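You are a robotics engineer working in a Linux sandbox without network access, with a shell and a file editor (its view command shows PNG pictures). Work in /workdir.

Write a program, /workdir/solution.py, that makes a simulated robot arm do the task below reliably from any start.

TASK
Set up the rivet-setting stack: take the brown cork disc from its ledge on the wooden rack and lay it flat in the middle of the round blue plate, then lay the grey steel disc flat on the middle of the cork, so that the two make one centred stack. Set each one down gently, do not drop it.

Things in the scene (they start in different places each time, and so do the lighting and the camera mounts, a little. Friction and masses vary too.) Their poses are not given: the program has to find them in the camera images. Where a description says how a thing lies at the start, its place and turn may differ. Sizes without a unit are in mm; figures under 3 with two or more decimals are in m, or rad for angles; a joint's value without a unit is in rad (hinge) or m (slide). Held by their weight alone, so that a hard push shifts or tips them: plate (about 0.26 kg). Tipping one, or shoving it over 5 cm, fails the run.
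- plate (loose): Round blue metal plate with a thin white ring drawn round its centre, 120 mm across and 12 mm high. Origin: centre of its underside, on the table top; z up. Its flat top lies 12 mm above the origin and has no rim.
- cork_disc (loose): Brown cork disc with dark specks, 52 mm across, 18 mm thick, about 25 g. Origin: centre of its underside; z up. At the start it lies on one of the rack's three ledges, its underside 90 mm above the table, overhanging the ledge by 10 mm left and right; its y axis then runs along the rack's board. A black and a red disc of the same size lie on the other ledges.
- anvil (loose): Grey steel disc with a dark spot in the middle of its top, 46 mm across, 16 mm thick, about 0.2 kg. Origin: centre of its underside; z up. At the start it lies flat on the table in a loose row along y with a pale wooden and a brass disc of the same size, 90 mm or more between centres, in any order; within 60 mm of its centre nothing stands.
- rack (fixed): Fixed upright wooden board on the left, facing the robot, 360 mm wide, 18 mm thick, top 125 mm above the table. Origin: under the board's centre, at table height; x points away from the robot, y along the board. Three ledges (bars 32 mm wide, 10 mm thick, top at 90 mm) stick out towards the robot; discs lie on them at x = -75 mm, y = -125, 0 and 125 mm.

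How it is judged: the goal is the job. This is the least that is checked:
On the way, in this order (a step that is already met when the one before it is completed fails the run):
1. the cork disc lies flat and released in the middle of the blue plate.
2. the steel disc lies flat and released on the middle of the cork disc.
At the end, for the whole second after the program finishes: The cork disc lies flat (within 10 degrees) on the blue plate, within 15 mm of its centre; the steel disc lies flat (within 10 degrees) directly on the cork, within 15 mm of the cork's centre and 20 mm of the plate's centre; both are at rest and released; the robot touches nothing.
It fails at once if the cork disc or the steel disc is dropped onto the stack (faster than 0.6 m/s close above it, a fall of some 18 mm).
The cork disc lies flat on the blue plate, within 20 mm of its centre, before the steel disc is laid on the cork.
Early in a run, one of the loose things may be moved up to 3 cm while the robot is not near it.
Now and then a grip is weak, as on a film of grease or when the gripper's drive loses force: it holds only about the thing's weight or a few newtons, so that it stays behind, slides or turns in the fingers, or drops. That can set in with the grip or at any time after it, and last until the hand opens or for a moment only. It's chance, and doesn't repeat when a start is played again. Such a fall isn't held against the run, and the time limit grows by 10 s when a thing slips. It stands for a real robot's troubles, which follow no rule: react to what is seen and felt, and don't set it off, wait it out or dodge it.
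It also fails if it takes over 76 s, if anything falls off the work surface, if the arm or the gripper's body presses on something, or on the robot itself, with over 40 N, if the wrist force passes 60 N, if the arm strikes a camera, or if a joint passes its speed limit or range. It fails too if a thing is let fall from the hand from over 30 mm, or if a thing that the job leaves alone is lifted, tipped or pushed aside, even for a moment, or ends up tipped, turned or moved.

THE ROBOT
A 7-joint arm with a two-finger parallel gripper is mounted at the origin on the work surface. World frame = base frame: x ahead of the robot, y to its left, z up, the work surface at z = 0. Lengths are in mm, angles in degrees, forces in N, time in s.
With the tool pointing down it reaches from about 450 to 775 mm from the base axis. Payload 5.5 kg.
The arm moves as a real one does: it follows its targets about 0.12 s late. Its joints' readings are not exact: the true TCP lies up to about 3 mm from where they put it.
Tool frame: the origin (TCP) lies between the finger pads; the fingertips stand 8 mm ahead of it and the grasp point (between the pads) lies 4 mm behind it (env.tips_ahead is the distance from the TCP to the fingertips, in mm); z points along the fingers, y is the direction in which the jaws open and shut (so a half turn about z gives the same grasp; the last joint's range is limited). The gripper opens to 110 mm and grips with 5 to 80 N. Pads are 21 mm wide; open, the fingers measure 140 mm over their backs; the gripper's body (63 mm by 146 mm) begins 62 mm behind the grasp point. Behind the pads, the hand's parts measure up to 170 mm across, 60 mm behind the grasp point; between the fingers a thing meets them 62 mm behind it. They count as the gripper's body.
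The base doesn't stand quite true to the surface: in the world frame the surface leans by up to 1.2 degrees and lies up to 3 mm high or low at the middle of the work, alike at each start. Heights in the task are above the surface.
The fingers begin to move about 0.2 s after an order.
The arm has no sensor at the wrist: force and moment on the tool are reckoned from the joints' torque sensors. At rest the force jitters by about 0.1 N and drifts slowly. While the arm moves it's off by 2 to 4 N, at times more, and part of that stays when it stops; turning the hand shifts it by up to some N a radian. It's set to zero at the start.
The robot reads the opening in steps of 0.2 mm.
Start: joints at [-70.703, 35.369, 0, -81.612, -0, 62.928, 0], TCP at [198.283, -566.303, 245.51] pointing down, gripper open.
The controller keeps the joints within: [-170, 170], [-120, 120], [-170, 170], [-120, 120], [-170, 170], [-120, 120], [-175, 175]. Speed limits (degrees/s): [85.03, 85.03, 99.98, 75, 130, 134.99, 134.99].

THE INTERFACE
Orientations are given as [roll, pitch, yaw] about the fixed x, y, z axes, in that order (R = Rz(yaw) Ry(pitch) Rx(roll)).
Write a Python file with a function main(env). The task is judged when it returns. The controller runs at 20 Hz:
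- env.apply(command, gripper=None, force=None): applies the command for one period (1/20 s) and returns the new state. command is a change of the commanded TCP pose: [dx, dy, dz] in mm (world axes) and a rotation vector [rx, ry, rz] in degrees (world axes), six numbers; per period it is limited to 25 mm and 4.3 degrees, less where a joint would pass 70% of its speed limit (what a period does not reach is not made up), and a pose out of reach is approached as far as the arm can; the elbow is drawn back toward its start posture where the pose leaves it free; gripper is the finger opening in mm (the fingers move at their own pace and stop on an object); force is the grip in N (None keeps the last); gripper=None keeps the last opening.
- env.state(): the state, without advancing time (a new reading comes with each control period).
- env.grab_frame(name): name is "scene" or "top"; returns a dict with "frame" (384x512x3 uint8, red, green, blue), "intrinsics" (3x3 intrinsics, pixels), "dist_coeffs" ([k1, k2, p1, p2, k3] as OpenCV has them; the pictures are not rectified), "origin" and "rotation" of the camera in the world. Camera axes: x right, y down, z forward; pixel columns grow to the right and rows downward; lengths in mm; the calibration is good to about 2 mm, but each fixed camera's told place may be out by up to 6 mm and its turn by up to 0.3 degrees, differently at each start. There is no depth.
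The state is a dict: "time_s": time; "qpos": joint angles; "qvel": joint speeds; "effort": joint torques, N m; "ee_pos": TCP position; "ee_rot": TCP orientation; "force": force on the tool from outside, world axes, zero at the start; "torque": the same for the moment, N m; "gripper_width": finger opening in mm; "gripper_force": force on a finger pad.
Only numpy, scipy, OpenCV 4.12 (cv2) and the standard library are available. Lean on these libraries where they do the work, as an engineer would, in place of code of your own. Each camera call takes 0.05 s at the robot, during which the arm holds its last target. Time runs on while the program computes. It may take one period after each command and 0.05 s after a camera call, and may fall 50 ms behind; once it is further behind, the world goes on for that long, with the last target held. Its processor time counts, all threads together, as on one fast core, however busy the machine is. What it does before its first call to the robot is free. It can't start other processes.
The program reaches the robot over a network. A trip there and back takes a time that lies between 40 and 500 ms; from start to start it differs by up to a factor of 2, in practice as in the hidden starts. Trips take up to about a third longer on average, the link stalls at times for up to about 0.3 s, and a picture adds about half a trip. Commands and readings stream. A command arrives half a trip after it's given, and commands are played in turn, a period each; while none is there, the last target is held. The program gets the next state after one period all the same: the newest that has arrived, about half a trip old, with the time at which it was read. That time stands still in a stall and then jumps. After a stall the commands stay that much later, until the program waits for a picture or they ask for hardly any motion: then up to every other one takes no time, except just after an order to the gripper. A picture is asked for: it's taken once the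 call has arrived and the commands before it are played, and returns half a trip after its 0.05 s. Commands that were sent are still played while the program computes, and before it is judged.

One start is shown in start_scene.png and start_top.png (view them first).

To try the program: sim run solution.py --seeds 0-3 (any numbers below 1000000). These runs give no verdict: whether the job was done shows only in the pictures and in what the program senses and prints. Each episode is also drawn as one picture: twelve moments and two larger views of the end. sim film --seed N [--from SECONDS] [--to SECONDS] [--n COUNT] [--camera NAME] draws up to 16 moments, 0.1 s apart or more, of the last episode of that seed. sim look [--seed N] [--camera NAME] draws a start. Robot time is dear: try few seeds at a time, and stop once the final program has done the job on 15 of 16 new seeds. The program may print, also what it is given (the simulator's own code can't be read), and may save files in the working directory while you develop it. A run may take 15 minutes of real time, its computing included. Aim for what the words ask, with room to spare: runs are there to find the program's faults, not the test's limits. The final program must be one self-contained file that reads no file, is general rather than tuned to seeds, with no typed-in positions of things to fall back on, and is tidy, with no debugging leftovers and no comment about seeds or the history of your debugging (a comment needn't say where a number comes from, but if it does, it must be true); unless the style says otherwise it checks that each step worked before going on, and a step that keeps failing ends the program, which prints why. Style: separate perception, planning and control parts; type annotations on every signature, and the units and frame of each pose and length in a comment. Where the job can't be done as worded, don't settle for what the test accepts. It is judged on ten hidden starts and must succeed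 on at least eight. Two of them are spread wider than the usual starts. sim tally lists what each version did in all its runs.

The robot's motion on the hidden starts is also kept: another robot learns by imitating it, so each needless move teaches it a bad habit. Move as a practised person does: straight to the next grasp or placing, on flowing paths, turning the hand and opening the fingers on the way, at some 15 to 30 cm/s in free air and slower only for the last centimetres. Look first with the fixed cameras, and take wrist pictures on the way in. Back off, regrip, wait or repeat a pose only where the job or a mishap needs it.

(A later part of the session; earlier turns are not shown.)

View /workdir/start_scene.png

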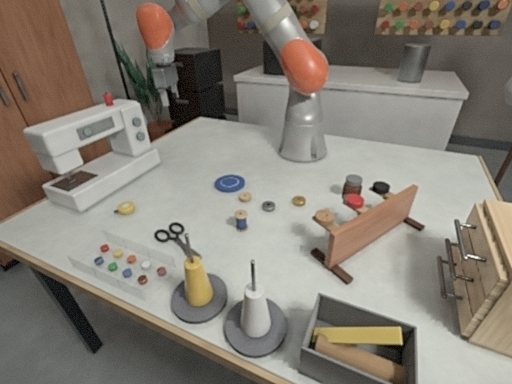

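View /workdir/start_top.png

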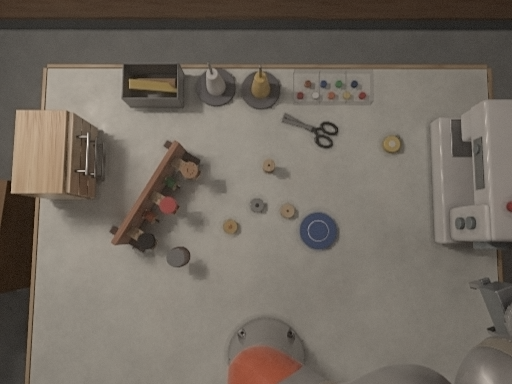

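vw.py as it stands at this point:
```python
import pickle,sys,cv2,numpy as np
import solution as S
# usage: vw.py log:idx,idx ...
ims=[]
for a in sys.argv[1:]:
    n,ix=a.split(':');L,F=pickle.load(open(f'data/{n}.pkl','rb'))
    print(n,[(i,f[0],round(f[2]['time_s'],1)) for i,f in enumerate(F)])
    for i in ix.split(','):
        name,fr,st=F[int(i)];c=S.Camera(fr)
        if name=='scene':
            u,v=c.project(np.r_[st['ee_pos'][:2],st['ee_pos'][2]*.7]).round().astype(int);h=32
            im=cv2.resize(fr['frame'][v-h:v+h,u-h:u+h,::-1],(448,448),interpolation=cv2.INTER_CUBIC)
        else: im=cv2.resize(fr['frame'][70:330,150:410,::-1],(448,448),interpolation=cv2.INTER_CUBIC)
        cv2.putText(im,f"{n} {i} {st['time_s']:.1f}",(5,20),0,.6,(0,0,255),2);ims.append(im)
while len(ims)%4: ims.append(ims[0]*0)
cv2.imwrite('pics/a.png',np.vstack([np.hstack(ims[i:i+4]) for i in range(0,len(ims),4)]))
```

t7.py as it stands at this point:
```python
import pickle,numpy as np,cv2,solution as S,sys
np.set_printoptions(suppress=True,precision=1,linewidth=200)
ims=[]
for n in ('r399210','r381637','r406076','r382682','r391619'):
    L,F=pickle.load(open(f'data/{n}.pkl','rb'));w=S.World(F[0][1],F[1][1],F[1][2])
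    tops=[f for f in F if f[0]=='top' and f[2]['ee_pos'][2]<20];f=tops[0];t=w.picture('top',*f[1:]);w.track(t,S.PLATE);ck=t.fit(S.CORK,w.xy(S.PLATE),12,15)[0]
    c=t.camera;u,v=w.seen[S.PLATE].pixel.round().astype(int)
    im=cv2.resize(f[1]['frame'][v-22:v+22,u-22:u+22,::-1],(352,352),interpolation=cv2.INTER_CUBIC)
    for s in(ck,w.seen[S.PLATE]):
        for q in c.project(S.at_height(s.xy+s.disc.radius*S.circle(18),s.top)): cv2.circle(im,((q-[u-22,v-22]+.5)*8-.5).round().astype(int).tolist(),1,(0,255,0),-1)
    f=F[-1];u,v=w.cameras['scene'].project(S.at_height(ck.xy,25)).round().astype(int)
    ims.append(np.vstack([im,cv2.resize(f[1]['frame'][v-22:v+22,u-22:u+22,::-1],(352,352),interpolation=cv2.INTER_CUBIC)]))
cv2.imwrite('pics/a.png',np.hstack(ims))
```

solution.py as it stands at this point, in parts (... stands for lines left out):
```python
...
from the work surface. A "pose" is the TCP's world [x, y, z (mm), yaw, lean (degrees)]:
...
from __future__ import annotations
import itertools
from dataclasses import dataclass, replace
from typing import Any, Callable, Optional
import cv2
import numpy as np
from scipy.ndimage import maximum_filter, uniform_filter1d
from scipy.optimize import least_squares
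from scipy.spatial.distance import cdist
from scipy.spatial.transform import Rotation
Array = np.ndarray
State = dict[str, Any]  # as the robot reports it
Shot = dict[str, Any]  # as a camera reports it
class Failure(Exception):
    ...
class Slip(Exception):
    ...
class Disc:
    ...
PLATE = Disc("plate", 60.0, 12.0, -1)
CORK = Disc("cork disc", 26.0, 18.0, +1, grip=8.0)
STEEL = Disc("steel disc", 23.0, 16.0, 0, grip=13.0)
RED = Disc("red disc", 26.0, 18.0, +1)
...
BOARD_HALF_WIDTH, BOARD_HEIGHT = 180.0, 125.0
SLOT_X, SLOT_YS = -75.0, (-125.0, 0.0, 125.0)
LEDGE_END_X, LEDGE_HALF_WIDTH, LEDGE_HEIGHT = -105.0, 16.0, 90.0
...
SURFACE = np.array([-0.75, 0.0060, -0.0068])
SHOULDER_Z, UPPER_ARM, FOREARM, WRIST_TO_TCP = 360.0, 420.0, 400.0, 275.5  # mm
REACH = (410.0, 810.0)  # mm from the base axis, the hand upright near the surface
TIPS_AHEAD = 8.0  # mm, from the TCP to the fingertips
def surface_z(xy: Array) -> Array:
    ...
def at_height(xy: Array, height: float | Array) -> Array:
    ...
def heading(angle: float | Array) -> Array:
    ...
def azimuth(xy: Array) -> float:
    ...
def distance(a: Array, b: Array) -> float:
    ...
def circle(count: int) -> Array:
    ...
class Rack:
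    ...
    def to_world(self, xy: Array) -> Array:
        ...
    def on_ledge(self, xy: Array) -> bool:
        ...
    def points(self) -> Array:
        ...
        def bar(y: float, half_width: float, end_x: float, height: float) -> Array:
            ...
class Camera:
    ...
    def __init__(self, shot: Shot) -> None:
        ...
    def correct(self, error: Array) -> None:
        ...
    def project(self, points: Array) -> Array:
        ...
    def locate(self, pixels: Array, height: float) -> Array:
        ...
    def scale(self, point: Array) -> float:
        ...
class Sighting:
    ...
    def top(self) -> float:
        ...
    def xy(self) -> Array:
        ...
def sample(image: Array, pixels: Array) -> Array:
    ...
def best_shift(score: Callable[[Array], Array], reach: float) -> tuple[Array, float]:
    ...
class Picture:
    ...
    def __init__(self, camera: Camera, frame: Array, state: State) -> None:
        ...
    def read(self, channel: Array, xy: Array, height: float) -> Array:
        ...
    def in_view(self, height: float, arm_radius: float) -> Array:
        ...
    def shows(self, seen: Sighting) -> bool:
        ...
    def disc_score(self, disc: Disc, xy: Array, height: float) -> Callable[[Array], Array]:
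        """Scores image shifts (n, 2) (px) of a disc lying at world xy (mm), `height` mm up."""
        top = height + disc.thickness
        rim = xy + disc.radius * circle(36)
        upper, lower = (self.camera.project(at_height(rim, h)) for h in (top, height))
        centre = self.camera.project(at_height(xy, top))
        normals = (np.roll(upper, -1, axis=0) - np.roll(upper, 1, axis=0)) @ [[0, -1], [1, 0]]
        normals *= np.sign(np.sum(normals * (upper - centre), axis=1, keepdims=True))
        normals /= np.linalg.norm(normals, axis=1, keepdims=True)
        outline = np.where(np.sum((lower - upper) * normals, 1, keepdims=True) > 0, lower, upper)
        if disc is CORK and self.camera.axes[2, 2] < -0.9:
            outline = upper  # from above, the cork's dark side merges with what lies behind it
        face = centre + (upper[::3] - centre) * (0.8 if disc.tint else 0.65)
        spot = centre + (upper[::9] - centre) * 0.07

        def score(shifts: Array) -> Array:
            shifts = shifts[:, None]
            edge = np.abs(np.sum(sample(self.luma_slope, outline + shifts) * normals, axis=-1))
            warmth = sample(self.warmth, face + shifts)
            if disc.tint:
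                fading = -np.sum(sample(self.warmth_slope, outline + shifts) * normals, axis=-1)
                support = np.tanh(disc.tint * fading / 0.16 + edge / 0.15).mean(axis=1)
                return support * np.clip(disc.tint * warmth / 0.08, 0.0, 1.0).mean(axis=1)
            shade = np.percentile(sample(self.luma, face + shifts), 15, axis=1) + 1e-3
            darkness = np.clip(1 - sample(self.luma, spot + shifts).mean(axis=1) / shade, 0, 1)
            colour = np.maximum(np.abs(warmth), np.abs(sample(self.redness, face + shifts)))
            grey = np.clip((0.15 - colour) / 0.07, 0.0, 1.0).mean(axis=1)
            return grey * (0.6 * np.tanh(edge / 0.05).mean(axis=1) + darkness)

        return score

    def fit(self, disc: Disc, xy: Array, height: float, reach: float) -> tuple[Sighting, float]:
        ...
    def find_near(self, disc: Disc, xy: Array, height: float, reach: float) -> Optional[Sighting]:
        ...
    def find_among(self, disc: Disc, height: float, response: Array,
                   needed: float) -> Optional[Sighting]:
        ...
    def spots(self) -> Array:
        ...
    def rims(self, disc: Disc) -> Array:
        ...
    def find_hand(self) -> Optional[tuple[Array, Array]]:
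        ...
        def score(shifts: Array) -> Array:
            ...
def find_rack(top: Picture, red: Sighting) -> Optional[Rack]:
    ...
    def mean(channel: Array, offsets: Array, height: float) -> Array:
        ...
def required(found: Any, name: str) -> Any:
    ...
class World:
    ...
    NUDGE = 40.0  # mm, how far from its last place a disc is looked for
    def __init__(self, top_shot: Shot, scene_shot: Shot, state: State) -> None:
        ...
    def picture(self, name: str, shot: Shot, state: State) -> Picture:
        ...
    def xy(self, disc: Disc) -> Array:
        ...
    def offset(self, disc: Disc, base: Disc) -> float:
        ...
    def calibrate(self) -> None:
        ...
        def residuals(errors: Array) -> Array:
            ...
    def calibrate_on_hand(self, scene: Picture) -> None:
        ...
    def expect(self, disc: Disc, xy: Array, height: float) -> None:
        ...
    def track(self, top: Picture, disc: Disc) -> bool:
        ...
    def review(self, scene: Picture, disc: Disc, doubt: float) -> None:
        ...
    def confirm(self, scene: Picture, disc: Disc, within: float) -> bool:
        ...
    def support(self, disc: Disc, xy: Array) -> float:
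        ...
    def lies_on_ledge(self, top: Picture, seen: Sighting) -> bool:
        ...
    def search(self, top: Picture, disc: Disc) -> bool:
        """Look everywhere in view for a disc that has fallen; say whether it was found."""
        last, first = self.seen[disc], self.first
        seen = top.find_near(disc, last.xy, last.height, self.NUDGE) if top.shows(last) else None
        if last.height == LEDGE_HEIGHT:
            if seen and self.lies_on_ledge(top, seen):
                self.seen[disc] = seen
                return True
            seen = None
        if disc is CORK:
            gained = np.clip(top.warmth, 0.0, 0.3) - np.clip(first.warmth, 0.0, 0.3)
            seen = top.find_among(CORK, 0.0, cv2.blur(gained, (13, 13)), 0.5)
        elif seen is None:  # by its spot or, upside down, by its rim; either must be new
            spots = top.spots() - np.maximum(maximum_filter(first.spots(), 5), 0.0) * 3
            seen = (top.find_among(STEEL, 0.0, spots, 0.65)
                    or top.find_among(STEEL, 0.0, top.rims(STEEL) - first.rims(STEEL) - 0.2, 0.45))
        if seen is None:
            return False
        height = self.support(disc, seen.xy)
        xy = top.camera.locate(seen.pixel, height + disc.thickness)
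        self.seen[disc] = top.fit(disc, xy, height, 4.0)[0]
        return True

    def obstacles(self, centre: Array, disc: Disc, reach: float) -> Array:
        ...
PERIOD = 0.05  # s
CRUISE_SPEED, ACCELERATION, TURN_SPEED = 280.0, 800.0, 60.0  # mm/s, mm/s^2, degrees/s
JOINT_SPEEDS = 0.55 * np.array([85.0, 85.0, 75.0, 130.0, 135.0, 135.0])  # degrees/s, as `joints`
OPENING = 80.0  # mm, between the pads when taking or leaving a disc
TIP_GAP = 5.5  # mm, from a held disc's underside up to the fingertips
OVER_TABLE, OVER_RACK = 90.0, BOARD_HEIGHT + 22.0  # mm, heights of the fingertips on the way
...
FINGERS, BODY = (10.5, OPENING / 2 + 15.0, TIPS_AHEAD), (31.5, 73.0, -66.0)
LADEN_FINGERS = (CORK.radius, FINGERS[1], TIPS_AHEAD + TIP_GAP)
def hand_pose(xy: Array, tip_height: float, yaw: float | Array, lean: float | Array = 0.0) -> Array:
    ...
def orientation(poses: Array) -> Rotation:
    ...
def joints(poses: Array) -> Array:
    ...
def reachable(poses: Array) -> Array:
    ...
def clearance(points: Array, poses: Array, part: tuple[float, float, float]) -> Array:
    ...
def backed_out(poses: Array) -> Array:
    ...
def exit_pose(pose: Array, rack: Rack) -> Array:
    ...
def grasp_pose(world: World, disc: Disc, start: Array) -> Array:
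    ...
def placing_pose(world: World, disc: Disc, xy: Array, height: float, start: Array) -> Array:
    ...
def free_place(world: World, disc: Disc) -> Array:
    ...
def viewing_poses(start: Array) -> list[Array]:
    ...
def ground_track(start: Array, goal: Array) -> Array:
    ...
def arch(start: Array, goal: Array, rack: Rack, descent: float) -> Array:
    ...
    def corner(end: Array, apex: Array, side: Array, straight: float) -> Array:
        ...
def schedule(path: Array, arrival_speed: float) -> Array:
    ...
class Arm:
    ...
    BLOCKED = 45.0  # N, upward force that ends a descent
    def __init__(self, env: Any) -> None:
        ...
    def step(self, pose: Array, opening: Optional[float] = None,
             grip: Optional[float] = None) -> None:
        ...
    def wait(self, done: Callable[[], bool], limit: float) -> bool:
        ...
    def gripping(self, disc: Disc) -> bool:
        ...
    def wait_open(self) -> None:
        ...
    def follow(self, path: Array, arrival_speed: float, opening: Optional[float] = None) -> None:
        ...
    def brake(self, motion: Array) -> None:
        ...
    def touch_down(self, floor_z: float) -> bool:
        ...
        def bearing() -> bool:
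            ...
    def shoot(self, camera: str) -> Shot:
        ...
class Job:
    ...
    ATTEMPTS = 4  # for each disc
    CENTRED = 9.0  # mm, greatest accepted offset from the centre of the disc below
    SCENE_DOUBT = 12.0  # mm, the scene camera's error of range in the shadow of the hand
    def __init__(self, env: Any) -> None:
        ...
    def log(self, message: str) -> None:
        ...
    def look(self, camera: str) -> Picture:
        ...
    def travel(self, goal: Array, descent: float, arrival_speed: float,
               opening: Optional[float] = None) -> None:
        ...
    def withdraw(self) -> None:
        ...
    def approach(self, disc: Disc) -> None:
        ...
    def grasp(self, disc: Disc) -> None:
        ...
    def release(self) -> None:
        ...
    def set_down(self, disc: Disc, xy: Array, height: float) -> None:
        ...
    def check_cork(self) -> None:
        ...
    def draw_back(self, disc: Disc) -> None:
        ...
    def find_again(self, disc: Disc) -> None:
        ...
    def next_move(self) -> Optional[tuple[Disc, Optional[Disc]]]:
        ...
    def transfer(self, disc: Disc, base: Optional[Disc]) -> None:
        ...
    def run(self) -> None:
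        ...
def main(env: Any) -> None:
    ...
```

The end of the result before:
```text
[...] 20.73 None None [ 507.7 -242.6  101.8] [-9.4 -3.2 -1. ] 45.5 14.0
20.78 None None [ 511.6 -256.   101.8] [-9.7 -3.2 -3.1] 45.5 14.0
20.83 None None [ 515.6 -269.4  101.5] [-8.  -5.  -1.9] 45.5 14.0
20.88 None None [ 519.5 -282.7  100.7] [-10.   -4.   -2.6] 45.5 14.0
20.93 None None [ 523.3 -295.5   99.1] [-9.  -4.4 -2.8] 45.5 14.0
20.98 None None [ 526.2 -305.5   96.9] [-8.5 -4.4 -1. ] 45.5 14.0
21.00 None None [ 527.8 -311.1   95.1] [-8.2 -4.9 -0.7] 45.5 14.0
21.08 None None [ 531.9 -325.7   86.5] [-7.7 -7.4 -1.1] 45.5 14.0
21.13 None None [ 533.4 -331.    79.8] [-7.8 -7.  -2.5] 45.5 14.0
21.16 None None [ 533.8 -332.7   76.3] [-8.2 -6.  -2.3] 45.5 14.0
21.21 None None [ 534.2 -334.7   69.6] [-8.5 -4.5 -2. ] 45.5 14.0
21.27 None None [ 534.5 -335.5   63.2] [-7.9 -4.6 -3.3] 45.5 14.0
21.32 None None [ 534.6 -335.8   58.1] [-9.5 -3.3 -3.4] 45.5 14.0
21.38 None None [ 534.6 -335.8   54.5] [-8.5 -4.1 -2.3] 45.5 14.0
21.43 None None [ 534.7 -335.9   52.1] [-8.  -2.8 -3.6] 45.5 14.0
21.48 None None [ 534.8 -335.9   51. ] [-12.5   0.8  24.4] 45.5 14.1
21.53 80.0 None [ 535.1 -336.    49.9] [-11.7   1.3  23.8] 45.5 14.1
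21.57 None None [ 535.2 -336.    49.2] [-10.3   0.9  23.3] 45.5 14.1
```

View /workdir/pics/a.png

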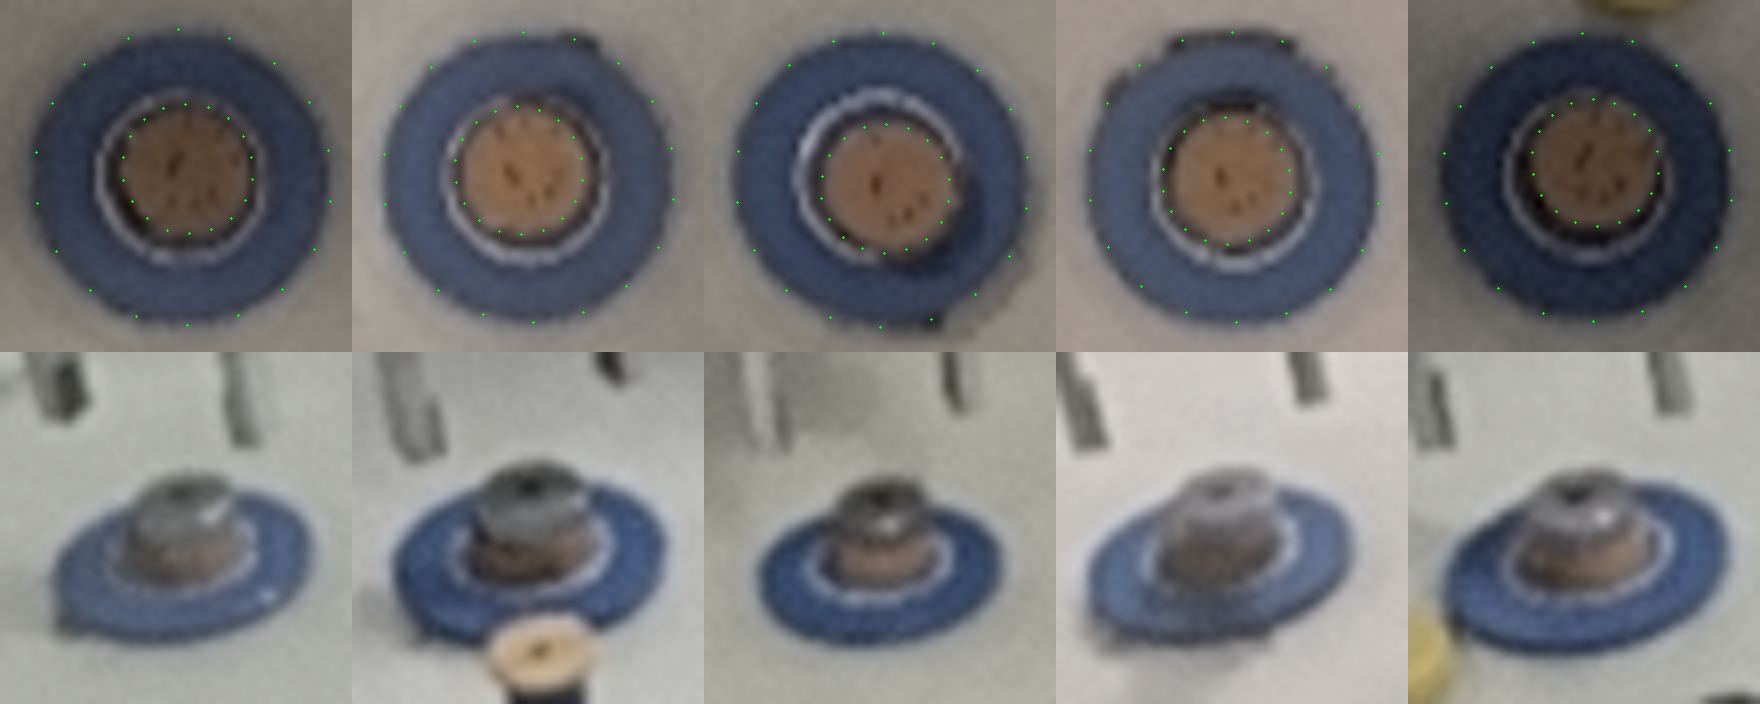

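```bash
cd /workdir; cat ed.py - > e1.py <<'E'
rep("""        if disc is CORK and self.camera.axes[2, 2] < -0.9:
            outline = upper  # from above, the cork's dark side merges with what lies behind it
""","""        # The plate's white ring would mislead, so there the cork goes by its top's colour alone.
        by_colour = disc is CORK and height == PLATE.thickness
        outline, edge_weight = (upper, 0.0) if by_colour else (outline, 1 / 0.15)
""")
rep("fading / 0.16 + edge / 0.15","fading / 0.16 + edge * edge_weight")
rep("            seen = top.find_among(CORK, 0.0, cv2.blur(gained, (13, 13)), 0.5)","            seen = top.find_among(CORK, 0.0, cv2.blur(gained, (13, 13)), 0.55)")
open('solution.py','w').write(s)
E
python3 e1.py; sed -i 's/ck=t.fit(S.CORK,w.xy(S.PLATE),12,15)\[0\]/ck,sc=t.fit(S.CORK,w.xy(S.PLATE),12,15);p=w.picture("scene",*F[5][1:]);q=p.fit(S.CORK,ck.xy,12,12);print(ck.xy-w.xy(S.PLATE),sc,q[0].xy-ck.xy,q[1])/' t7.py; python3 t7.py;  cat solution.py tail.py > dev.py; sim run dev.py --seeds 2,6,7,8
```

View /workdir/pics/a.png

```text
[0.  6.4] 0.4131094360807279 [12.6  7.4] 0.2126716556983158
[-1.2  6.5] 0.5535332553727669 [12.4  7.4] 0.38823226709964326
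[-5.8 -0.1] 0.48892291601595933 [19.5 13.9] 0.3417536311281822
[-0.1  7.1] 0.5833620875767195 [10.   6.2] 0.26412802030511606
[0.7 5.9] 0.4227743705514925 [13.3  7.3] 0.3466806054205076
seed 2: stopped at 34.77 s: the arm or the gripper's body pressed on something with over 40 N (gripper body/arm wrist3 on rack_c3) (34.77 s, 0.05 s of it while the program computed)
  peaks (forces smoothed over 0.04 s; joint_speed as a share of its limit): {'wrist_N': 51.22, 'joint_speed': 0.58}
  printed:
         rack 38 pairs 3 [ 376.1 -417.3] [514.  186.9] [466.5 135.3]
         hand True [-1.2 -0.4]
         4.5 scn cork disc ok [0. 0.] 0.72
         5.6 top plate ok [-0.   0.7] 0.85
         touch True at [-0.6] cmd -1.0 F 11.7 pose [ 374.9 -417.2   28.8  218.5    0. ]
      9.2 s  laid the cork disc on the plate
         9.5 top steel disc ok [10.  30.2] 1.1
         hand True [-0.4 -1.8]
         9.9 scn plate ok [1.5 1.1] 0.48
         9.9 scn cork disc NO [20.  21.2] 0.34
         search cork disc False [ 374.6 -419. ] 12.0 0.34
         11.1 scn cork disc NO [18.3 20.9] 0.38
         13.2 top plate ok [ 0.  -0.7] 0.85
         13.2 top cork disc ok [ 0.5 11.1] 0.44
         search cork disc True [ 374.7 -408.1] 12.0 0.44
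         15.7 top steel disc ok [0. 0.] 1.1
         touch True at [-0.4] cmd -1.0 F 15.0 pose [ 374.6 -419.7   28.9  187.3    0. ]
     17.3 s  laid the cork disc on the plate
         17.6 top steel disc ok [0.7 0. ] 1.11
         hand True [-0.4 -1. ]
         17.9 scn plate ok [2.9 2.2] 0.47
         17.9 scn cork disc NO [19.6 17.8] 0.32
         search cork disc False [ 374.1 -420.7] 12.0 0.32
         19.2 scn cork disc NO [19.2 18.6] 0.38
         21.3 top plate ok [0. 0.] 0.85
         21.3 top cork disc ok [2.5 9.1] 0.43
         search cork disc True [ 376.9 -411.8] 12.0 0.43
         23.8 top steel disc ok [-1.3  0.6] 1.12
         touch True at [-0.3] cmd -1.0 F 9.5 pose [ 374.1 -420.7   28.9  187.3    0. ]
     25.3 s  laid the cork disc on the plate
         25.7 top steel disc ok [ 1.3 -0.6] 1.09
         hand True [-0.3 -0.5]
         25.9 scn plate ok [2.9 2.2] 0.48
         25.9 scn cork disc NO [17.8 17.5] 0.3
         search cork disc False [ 373.8 -421.3] 12.0 0.3
         27.3 scn cork disc NO [14.9 15.4] 0.36
         29.4 top plate ok [0. 0.] 0.85
         29.4 top cork disc ok [-1.4  7.9] 0.42
         search cork disc True [ 373.4 -412.9] 12.0 0.42
         log r393049
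seed 6: ran (16.82 s, 0.06 s of it while the program computed)
  peaks (forces smoothed over 0.04 s; joint_speed as a share of its limit): {'wrist_N': 30.8, 'joint_speed': 0.45}
  printed:
         rack 42 pairs 3 [ 485.6 -319.7] [611.8 250.7] [541.7 -73.8]
         hand True [1.5 2.5]
         4.7 scn cork disc ok [1.3 0.8] 0.8
         5.6 top plate ok [-15.5  -9.7] 0.84
         5.6 top steel disc ok [-1.3 -4.6] 0.85
         touch True at [-0.6] cmd -1.0 F 6.6 pose [ 471.4 -326.6   28.8  221.7    0. ]
      9.1 s  laid the cork disc on the plate
         9.3 top steel disc ok [3.2 3.3] 0.86
         hand True [-0.9 -1.6]
         9.5 scn plate ok [-4.1 -1.2] 0.62
         9.5 scn cork disc ok [12.3 10.9] 0.27
         11.7 top plate ok [ 0. -0.] 0.81
         11.7 top cork disc ok [4.4 7. ] 0.39
         touch True at [-0.2] cmd -1.0 F 25.5 pose [ 474.9 -321.2   46.8  221.7    0. ]
     14.2 s  laid the steel disc on the cork disc
         15.5 scn steel disc ok [-2.1 -2.4] 0.76
     15.5 s  the stack stands
         cork-plate [4.4 7. ]
         log r418777
seed 7: ran (7.21 s, 0.06 s of it while the program computed)
  peaks (forces smoothed over 0.04 s; joint_speed as a share of its limit): {'wrist_N': 4.74, 'joint_speed': 0.44}
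  printed:
         rack 39 pairs 3 [ 402.9 -118.9] [637.9 112.4] [496.3 -16.6]
         hand True [-6.8 -2.1]
         4.5 scn cork disc ok [1.5 0.5] 0.62
         5.6 top plate NO [ 5.2 -3.1] 0.07
    Stopped the place for the cork disc is out of reach
         log r378484
seed 8: ran (15.82 s, 0.07 s of it while the program computed)
  peaks (forces smoothed over 0.04 s; joint_speed as a share of its limit): {'wrist_N': 28.31, 'joint_speed': 0.55}
  printed:
         rack 42 pairs 3 [ 380.  -193.6] [693.9 137.2] [483.3 -73.8]
         hand True [-2.2  1. ]
         4.7 scn cork disc ok [1.3 1. ] 0.75
         5.6 top plate ok [18.1  3.5] 0.63
         5.6 top steel disc NO [43.4 44. ] 0.29
         touch True at [-0.4] cmd -1.0 F 4.8 pose [ 395.8 -189.1   27.4  221.6    0. ]
      8.6 s  laid the cork disc on the plate
         8.9 top steel disc ok [-0.7  1.3] 1.06
         hand True [-0.2 -1.2]
         9.1 scn plate ok [-7.8 -1.6] 0.51
         9.1 scn cork disc ok [9.1 6.8] 0.23
         touch True at [-0.3] cmd -1.0 F 27.6 pose [ 395.6 -190.2   45.4  221.6    0. ]
     13.2 s  laid the steel disc on the cork disc
         14.5 scn steel disc ok [-9.1 -7.8] 0.52
     14.5 s  the stack stands
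         cork-plate [0. 0.]
         log r413603
seed 2 drawn, picture: /workdir/pics/film_24_2.png
seed 6 drawn, picture: /workdir/pics/film_24_6.png
seed 7 drawn, picture: /workdir/pics/film_24_7.png
seed 8 drawn, picture: /workdir/pics/film_24_8.png
4 run
```

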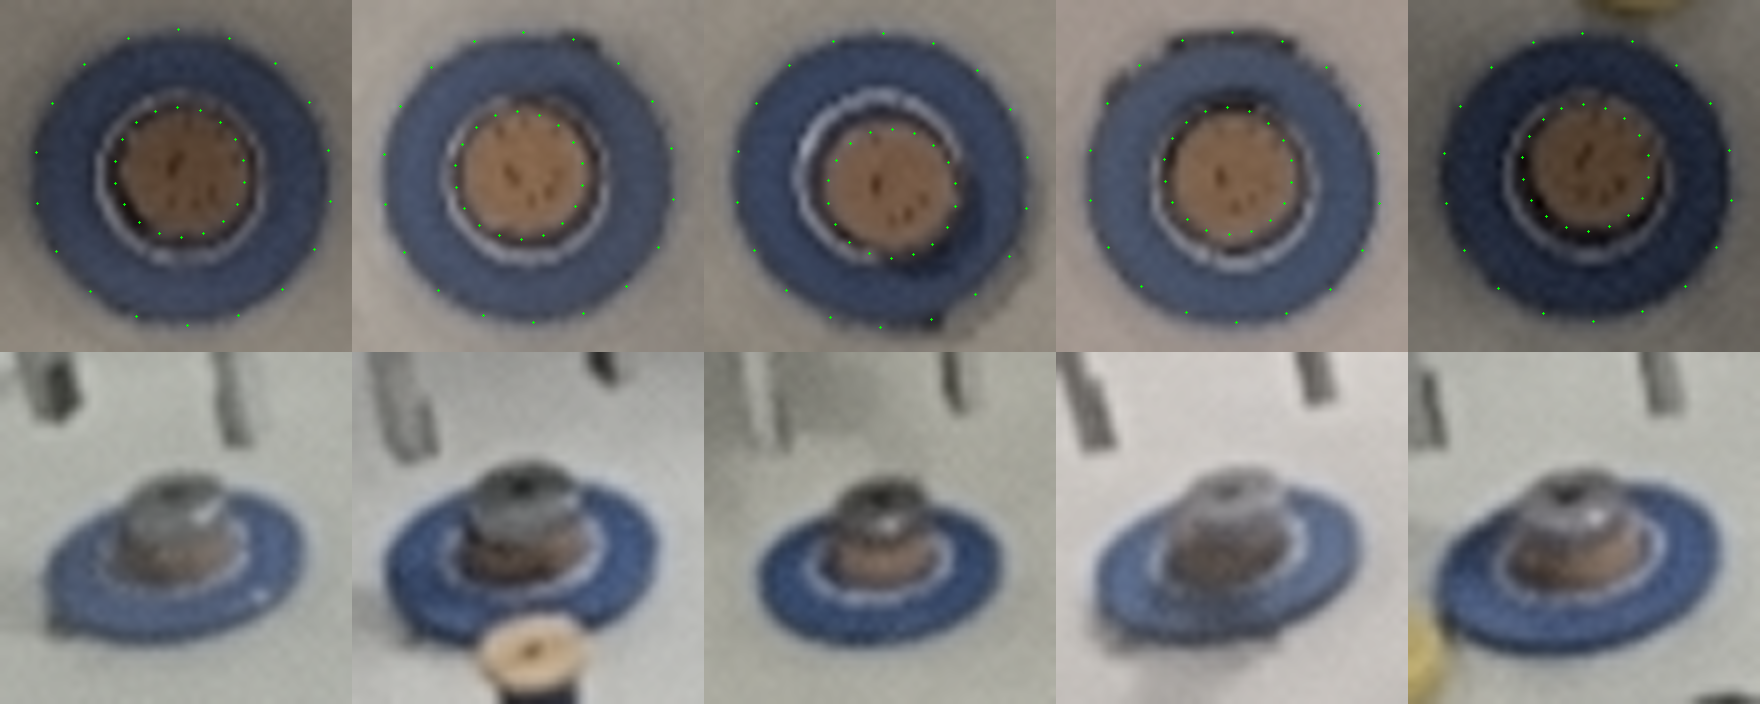

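```bash
cd /workdir; python3 vw.py r378484:0,3 r413603:0,3,5,6,7 r418777:7; python3 - <<'E'
import pickle,numpy as np,solution as S
np.set_printoptions(suppress=True,precision=1,linewidth=200)
L,F=pickle.load(open('data/r393049.pkl','rb'))
w=S.World(F[0][1],F[1][1],F[1][2]);w.calibrate_on_hand(w.picture('scene',*F[2][1:]));R=w.rack.points()
print(w.rack)
for c,g,f,s,p in L[-110:-20:6]+L[-20:]:
    print(round(s['time_s'],2),p,s['ee_pos'],s['ee_rot'],s['qpos'],s['force'],S.clearance(R,p[None],S.BODY),S.clearance(R,p[None],S.FINGERS))
E
```

View /workdir/pics/a.png

```text
r378484 [(0, 'top', 0.2), (1, 'scene', 0.6), (2, 'scene', 4.5), (3, 'top', 5.6)]
r413603 [(0, 'top', 0.2), (1, 'scene', 0.5), (2, 'scene', 4.7), (3, 'top', 5.6), (4, 'top', 8.9), (5, 'scene', 9.1), (6, 'top', 10.9), (7, 'scene', 14.5)]
r418777 [(0, 'top', 0.1), (1, 'scene', 0.4), (2, 'scene', 4.7), (3, 'top', 5.6), (4, 'top', 9.3), (5, 'scene', 9.5), (6, 'top', 11.7), (7, 'scene', 15.5)]
Rack(origin=array([571.8, 233.8]), yaw=np.float64(38.46204949939947), cork_y=0.0)
28.36 [ 448.  -200.8  155.5  179.1    0. ] [ 423.2 -275.8  137.4] [-180.    -0.  -178.1] [ -33.2   34.     0.1 -103.5   -0.1   42.5  -34.9] [-0.3  0.3  0.9] [244.6] [242.]
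28.68 [ 474.1 -123.2  174.2  176.2    0. ] [ 449.5 -197.6  156.3] [-180.     0.   178.9] [ -23.6   30.7   -0.2 -105.6    0.1   43.7  -22.8] [ 0.5 -0.5 -0.8] [188.8] [171.9]
29.03 [494.6 -62.3 188.9 173.9   0. ] [ 479.5 -108.1  177.9] [180.    0.  175.6] [ -12.7   28.6   -0.  -104.8    0.    46.5   -8.3] [-0.5  1.2 -0.8] [162.7] [123.3]
29.63 [496.4 -52.8 189.2 175.    0.6] [496.9 -55.4 190.6] [-180.     0.   173.6] [  -6.5   28.3    0.2 -102.9   -0.1   48.8    0.1] [-1.3  0.6  0.4] [159.8] [117.]
29.94 [491.3 -28.8 175.6 187.4   5.9] [495.9 -50.  187.5] [180.    1.3 176.5] [  -6.5   27.8    0.9 -104.4   -0.5   46.6   -1.9] [ 0.7 -0.8  0.7] [151.3] [105.8]
30.25 [485.2  -0.5 159.6 202.2  12.2] [490.  -22.4 171.9] [ 179.9    7.3 -169.3] [  -8.2   26.     5.6 -111.1   -1.    35.9  -13.4] [-0.9  1.5  1.1] [150.] [103.7]
30.55 [481.1  18.9 148.6 212.3  16.6] [484.3   3.8 157. ] [ 179.9   13.2 -155.6] [ -13.6   25.9   12.7 -116.3    1.1   26.6  -28.1] [-1.2  1.4 -0.5] [144.7] [98.2]
30.63 [477.6  35.1 139.4 220.6  20.1] [483.    9.4 153.8] [ 179.9   14.4 -152.7] [ -15.4   26.2   14.8 -117.3    1.8   24.8  -31.7] [-1.5  0.7  0.4] [135.] [86.4]
31.14 [474.3  52.6 128.7 229.3  23.9] [479.2  28.5 143.1] [ 180.    18.7 -142.7] [ -23.1   28.3   23.3 -119.7    3.9   19.8  -44.5] [-2.1  1.  -0.3] [119.2] [67.4]
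31.44 [470.4  77.8 111.4 240.6  28.7] [480.5  44.2 134. ] [ 179.8   22.  -134.6] [ -29.8   32.    30.8 -119.9    3.9   17.7  -54. ] [-0.9  1.5  0.8] [90.5] [42.5]
31.75 [468.3 124.9  69.1 255.4  35.1] [478.   65.7 119.9] [ 179.7   26.3 -124.5] [ -36.8   38.1   38.8 -119.8    1.9   16.2  -64.4] [-2.4  1.1  1.1] [39.4] [27.7]
32.05 [473.5 157.2  27.  257.6  36. ] [474.6 102.7  90.5] [ 179.7   32.3 -110.4] [ -41.1   49.5   45.1 -117.2   -2.8   17.   -76.9] [-1.7  0.5  2.5] [19.3] [24.9]
32.83 [474.8 162.8  19.1 257.6  36. ] [480.8 162.3  19.7] [ 179.8   35.8 -102.4] [ -34.    62.7   42.9 -111.4   -6.3   13.1  -82.6] [-2.9  0.6  1.1] [12.] [24.9]
33.11 [474.5 161.7  21.5 257.6  36. ] [480.8 162.3  19.6] [ 179.8   35.8 -102.4] [ -33.9   62.7   42.9 -111.4   -6.3   13.1  -82.6] [-3.   0.7  1.7] [13.3] [24.4]
33.41 [470.1 138.8  69.5 257.6  36. ] [480.  159.2  26.4] [ 179.8   35.8 -102.4] [ -34.6   61.9   43.4 -111.8   -6.2   13.8  -82.6] [-2.9  2.2 -5.9] [34.9] [15.]
33.73 [472.5  93.5 139.3 257.6  36. ] [475.8 130.3  85.2] [ 179.8   35.9 -102.4] [ -41.2   54.7   47.9 -114.1   -4.2   20.5  -83.1] [-2.8  1.3 -3.4] [94.2] [43.9]
33.78 [476.4  83.2 147.1 257.6  36. ] [475.5 122.3  99.2] [ 179.8   35.9 -102.4] [ -43.    53.1   49.1 -114.3   -3.6   22.5  -83.4] [-2.6  2.9 -2.2] [103.5] [46.1]
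33.83 [482.1  73.2 148.8 257.6  36. ] [475.7 116.2 109.1] [ 179.8   35.9 -102.4] [ -44.3   52.    50.  -114.3   -3.3   23.9  -83.6] [-3.4  1.5 -2.7] [107.8] [46.3]
33.89 [488.1  66.3 143.2 257.6  36. ] [476.7 105.6 124.1] [ 179.8   35.8 -102.4] [ -46.4   50.5   51.3 -114.1   -2.8   26.4  -84. ] [-4.7  2.5 -1.7] [105.2] [40.8]
33.92 [493.2  63.9 131.8 257.6  36. ] [477.9  99.8 131. ] [ 179.8   35.8 -102.4] [ -47.4   49.8   51.9 -113.8   -2.5   27.7  -84.3] [-3.8  1.6 -2.2] [96.1] [30.7]
33.97 [496.8  65.4 118.5 257.6  36. ] [480.2  92.  138.4] [ 179.8   35.8 -102.3] [ -48.5   49.2   52.4 -113.3   -2.2   29.3  -84.8] [-4.2  1.7 -0.2] [83.8] [20.1]
34.03 [499.5  68.6 105.2 257.6  36. ] [486.   79.3 144.6] [ 179.9   35.8 -102.3] [ -49.7   48.8   52.5 -112.    -1.7   31.4  -85.9] [-2.7  1.1  2.5] [70.8] [15.8]
34.08 [501.6  72.5  92.3 257.6  36. ] [490.5  72.8 143.6] [ 179.9   35.8 -102.3] [ -49.9   49.2   52.1 -111.1   -1.7   32.2  -86.6] [-1.6 -2.1  4.3] [57.7] [9.1]
34.12 [503.3  76.8  80.1 257.6  36. ] [494.9  68.2 138.9] [ 179.9   35.8 -102.4] [ -49.6   49.9   51.4 -110.2   -1.7   32.4  -87.3] [-2.  -3.3  2.9] [45.2] [5.1]
34.19 [504.7  81.   68.9 257.6  36. ] [501.3  65.9 123.8] [ 179.9   35.8 -102.4] [ -48.4   51.8   49.7 -109.    -1.9   31.6  -88.3] [-2.6 -1.5  0.1] [33.6] [8.]
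34.23 [505.8  85.   58.9 257.6  36. ] [503.4  66.9 115.7] [ 179.9   35.8 -102.4] [ -47.7   52.7   49.  -108.6   -2.1   31.   -88.6] [-2.3 -1.3 -0.6] [22.9] [8.5]
34.28 [506.8  88.8  49.8 257.6  36. ] [506.4  70.2 101.1] [ 179.8   35.9 -102.4] [ -46.3   54.4   47.7 -108.1   -2.2   29.7  -89.1] [-1.3  0.5 -1.1] [13.4] [9.3]
34.33 [507.5  92.1  42.1 257.6  36. ] [508.4  73.9  88.8] [ 179.8   35.9 -102.4] [ -45.1   55.7   46.7 -107.6   -2.3   28.5  -89.5] [-2.8  0.6 -2.1] [5.4] [10.3]
34.38 [508.1  94.7  35.9 257.6  36. ] [509.9  77.9  77.2] [ 179.8   35.9 -102.4] [ -44.    57.    45.7 -107.3   -2.4   27.3  -89.8] [-1.5  1.2 -2.2] [2.6] [11.2]
34.41 [508.6  96.8  31.1 257.6  36. ] [510.6  80.   71.7] [ 179.8   35.9 -102.4] [ -43.5   57.6   45.3 -107.1   -2.4   26.8  -90. ] [-1.6  1.3 -3.3] [3.5] [12.]
34.47 [508.9  98.3  27.6 257.6  36. ] [511.9  84.6  60. ] [ 179.8   35.9 -102.4] [ -42.4   58.9   44.4 -106.7   -2.3   25.6  -90.4] [-2.   0.4 -3.9] [2.4] [12.7]
34.47 [509.2  99.5  24.9 257.6  36. ] [511.9  84.6  60. ] [ 179.8   35.9 -102.4] [ -42.4   58.9   44.4 -106.7   -2.3   25.6  -90.4] [-2.   0.4 -3.9] [2.3] [13.1]
34.56 [509.4 100.3  22.9 257.6  36. ] [513.4  90.9  44.7] [ 179.8   35.9 -102.4] [ -40.9   60.6   43.2 -106.1   -2.1   24.   -91. ] [-2.8  0.8 -3.7] [0.2] [13.5]
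34.64 [509.5 101.   21.4 257.6  36. ] [514.2  95.   35. ] [ 179.8   35.8 -102.4] [ -39.9   61.6   42.5 -105.7   -1.9   23.1  -91.5] [-4.1  1.4 -2.8] [-1.4] [13.8]
34.68 [509.6 101.5  20.3 257.6  36. ] [514.5  96.4  31.8] [ 179.8   35.8 -102.4] [ -39.6   62.    42.3 -105.6   -1.7   22.8  -91.7] [-3.2  2.3 -4.4] [-2.6] [14.]
```

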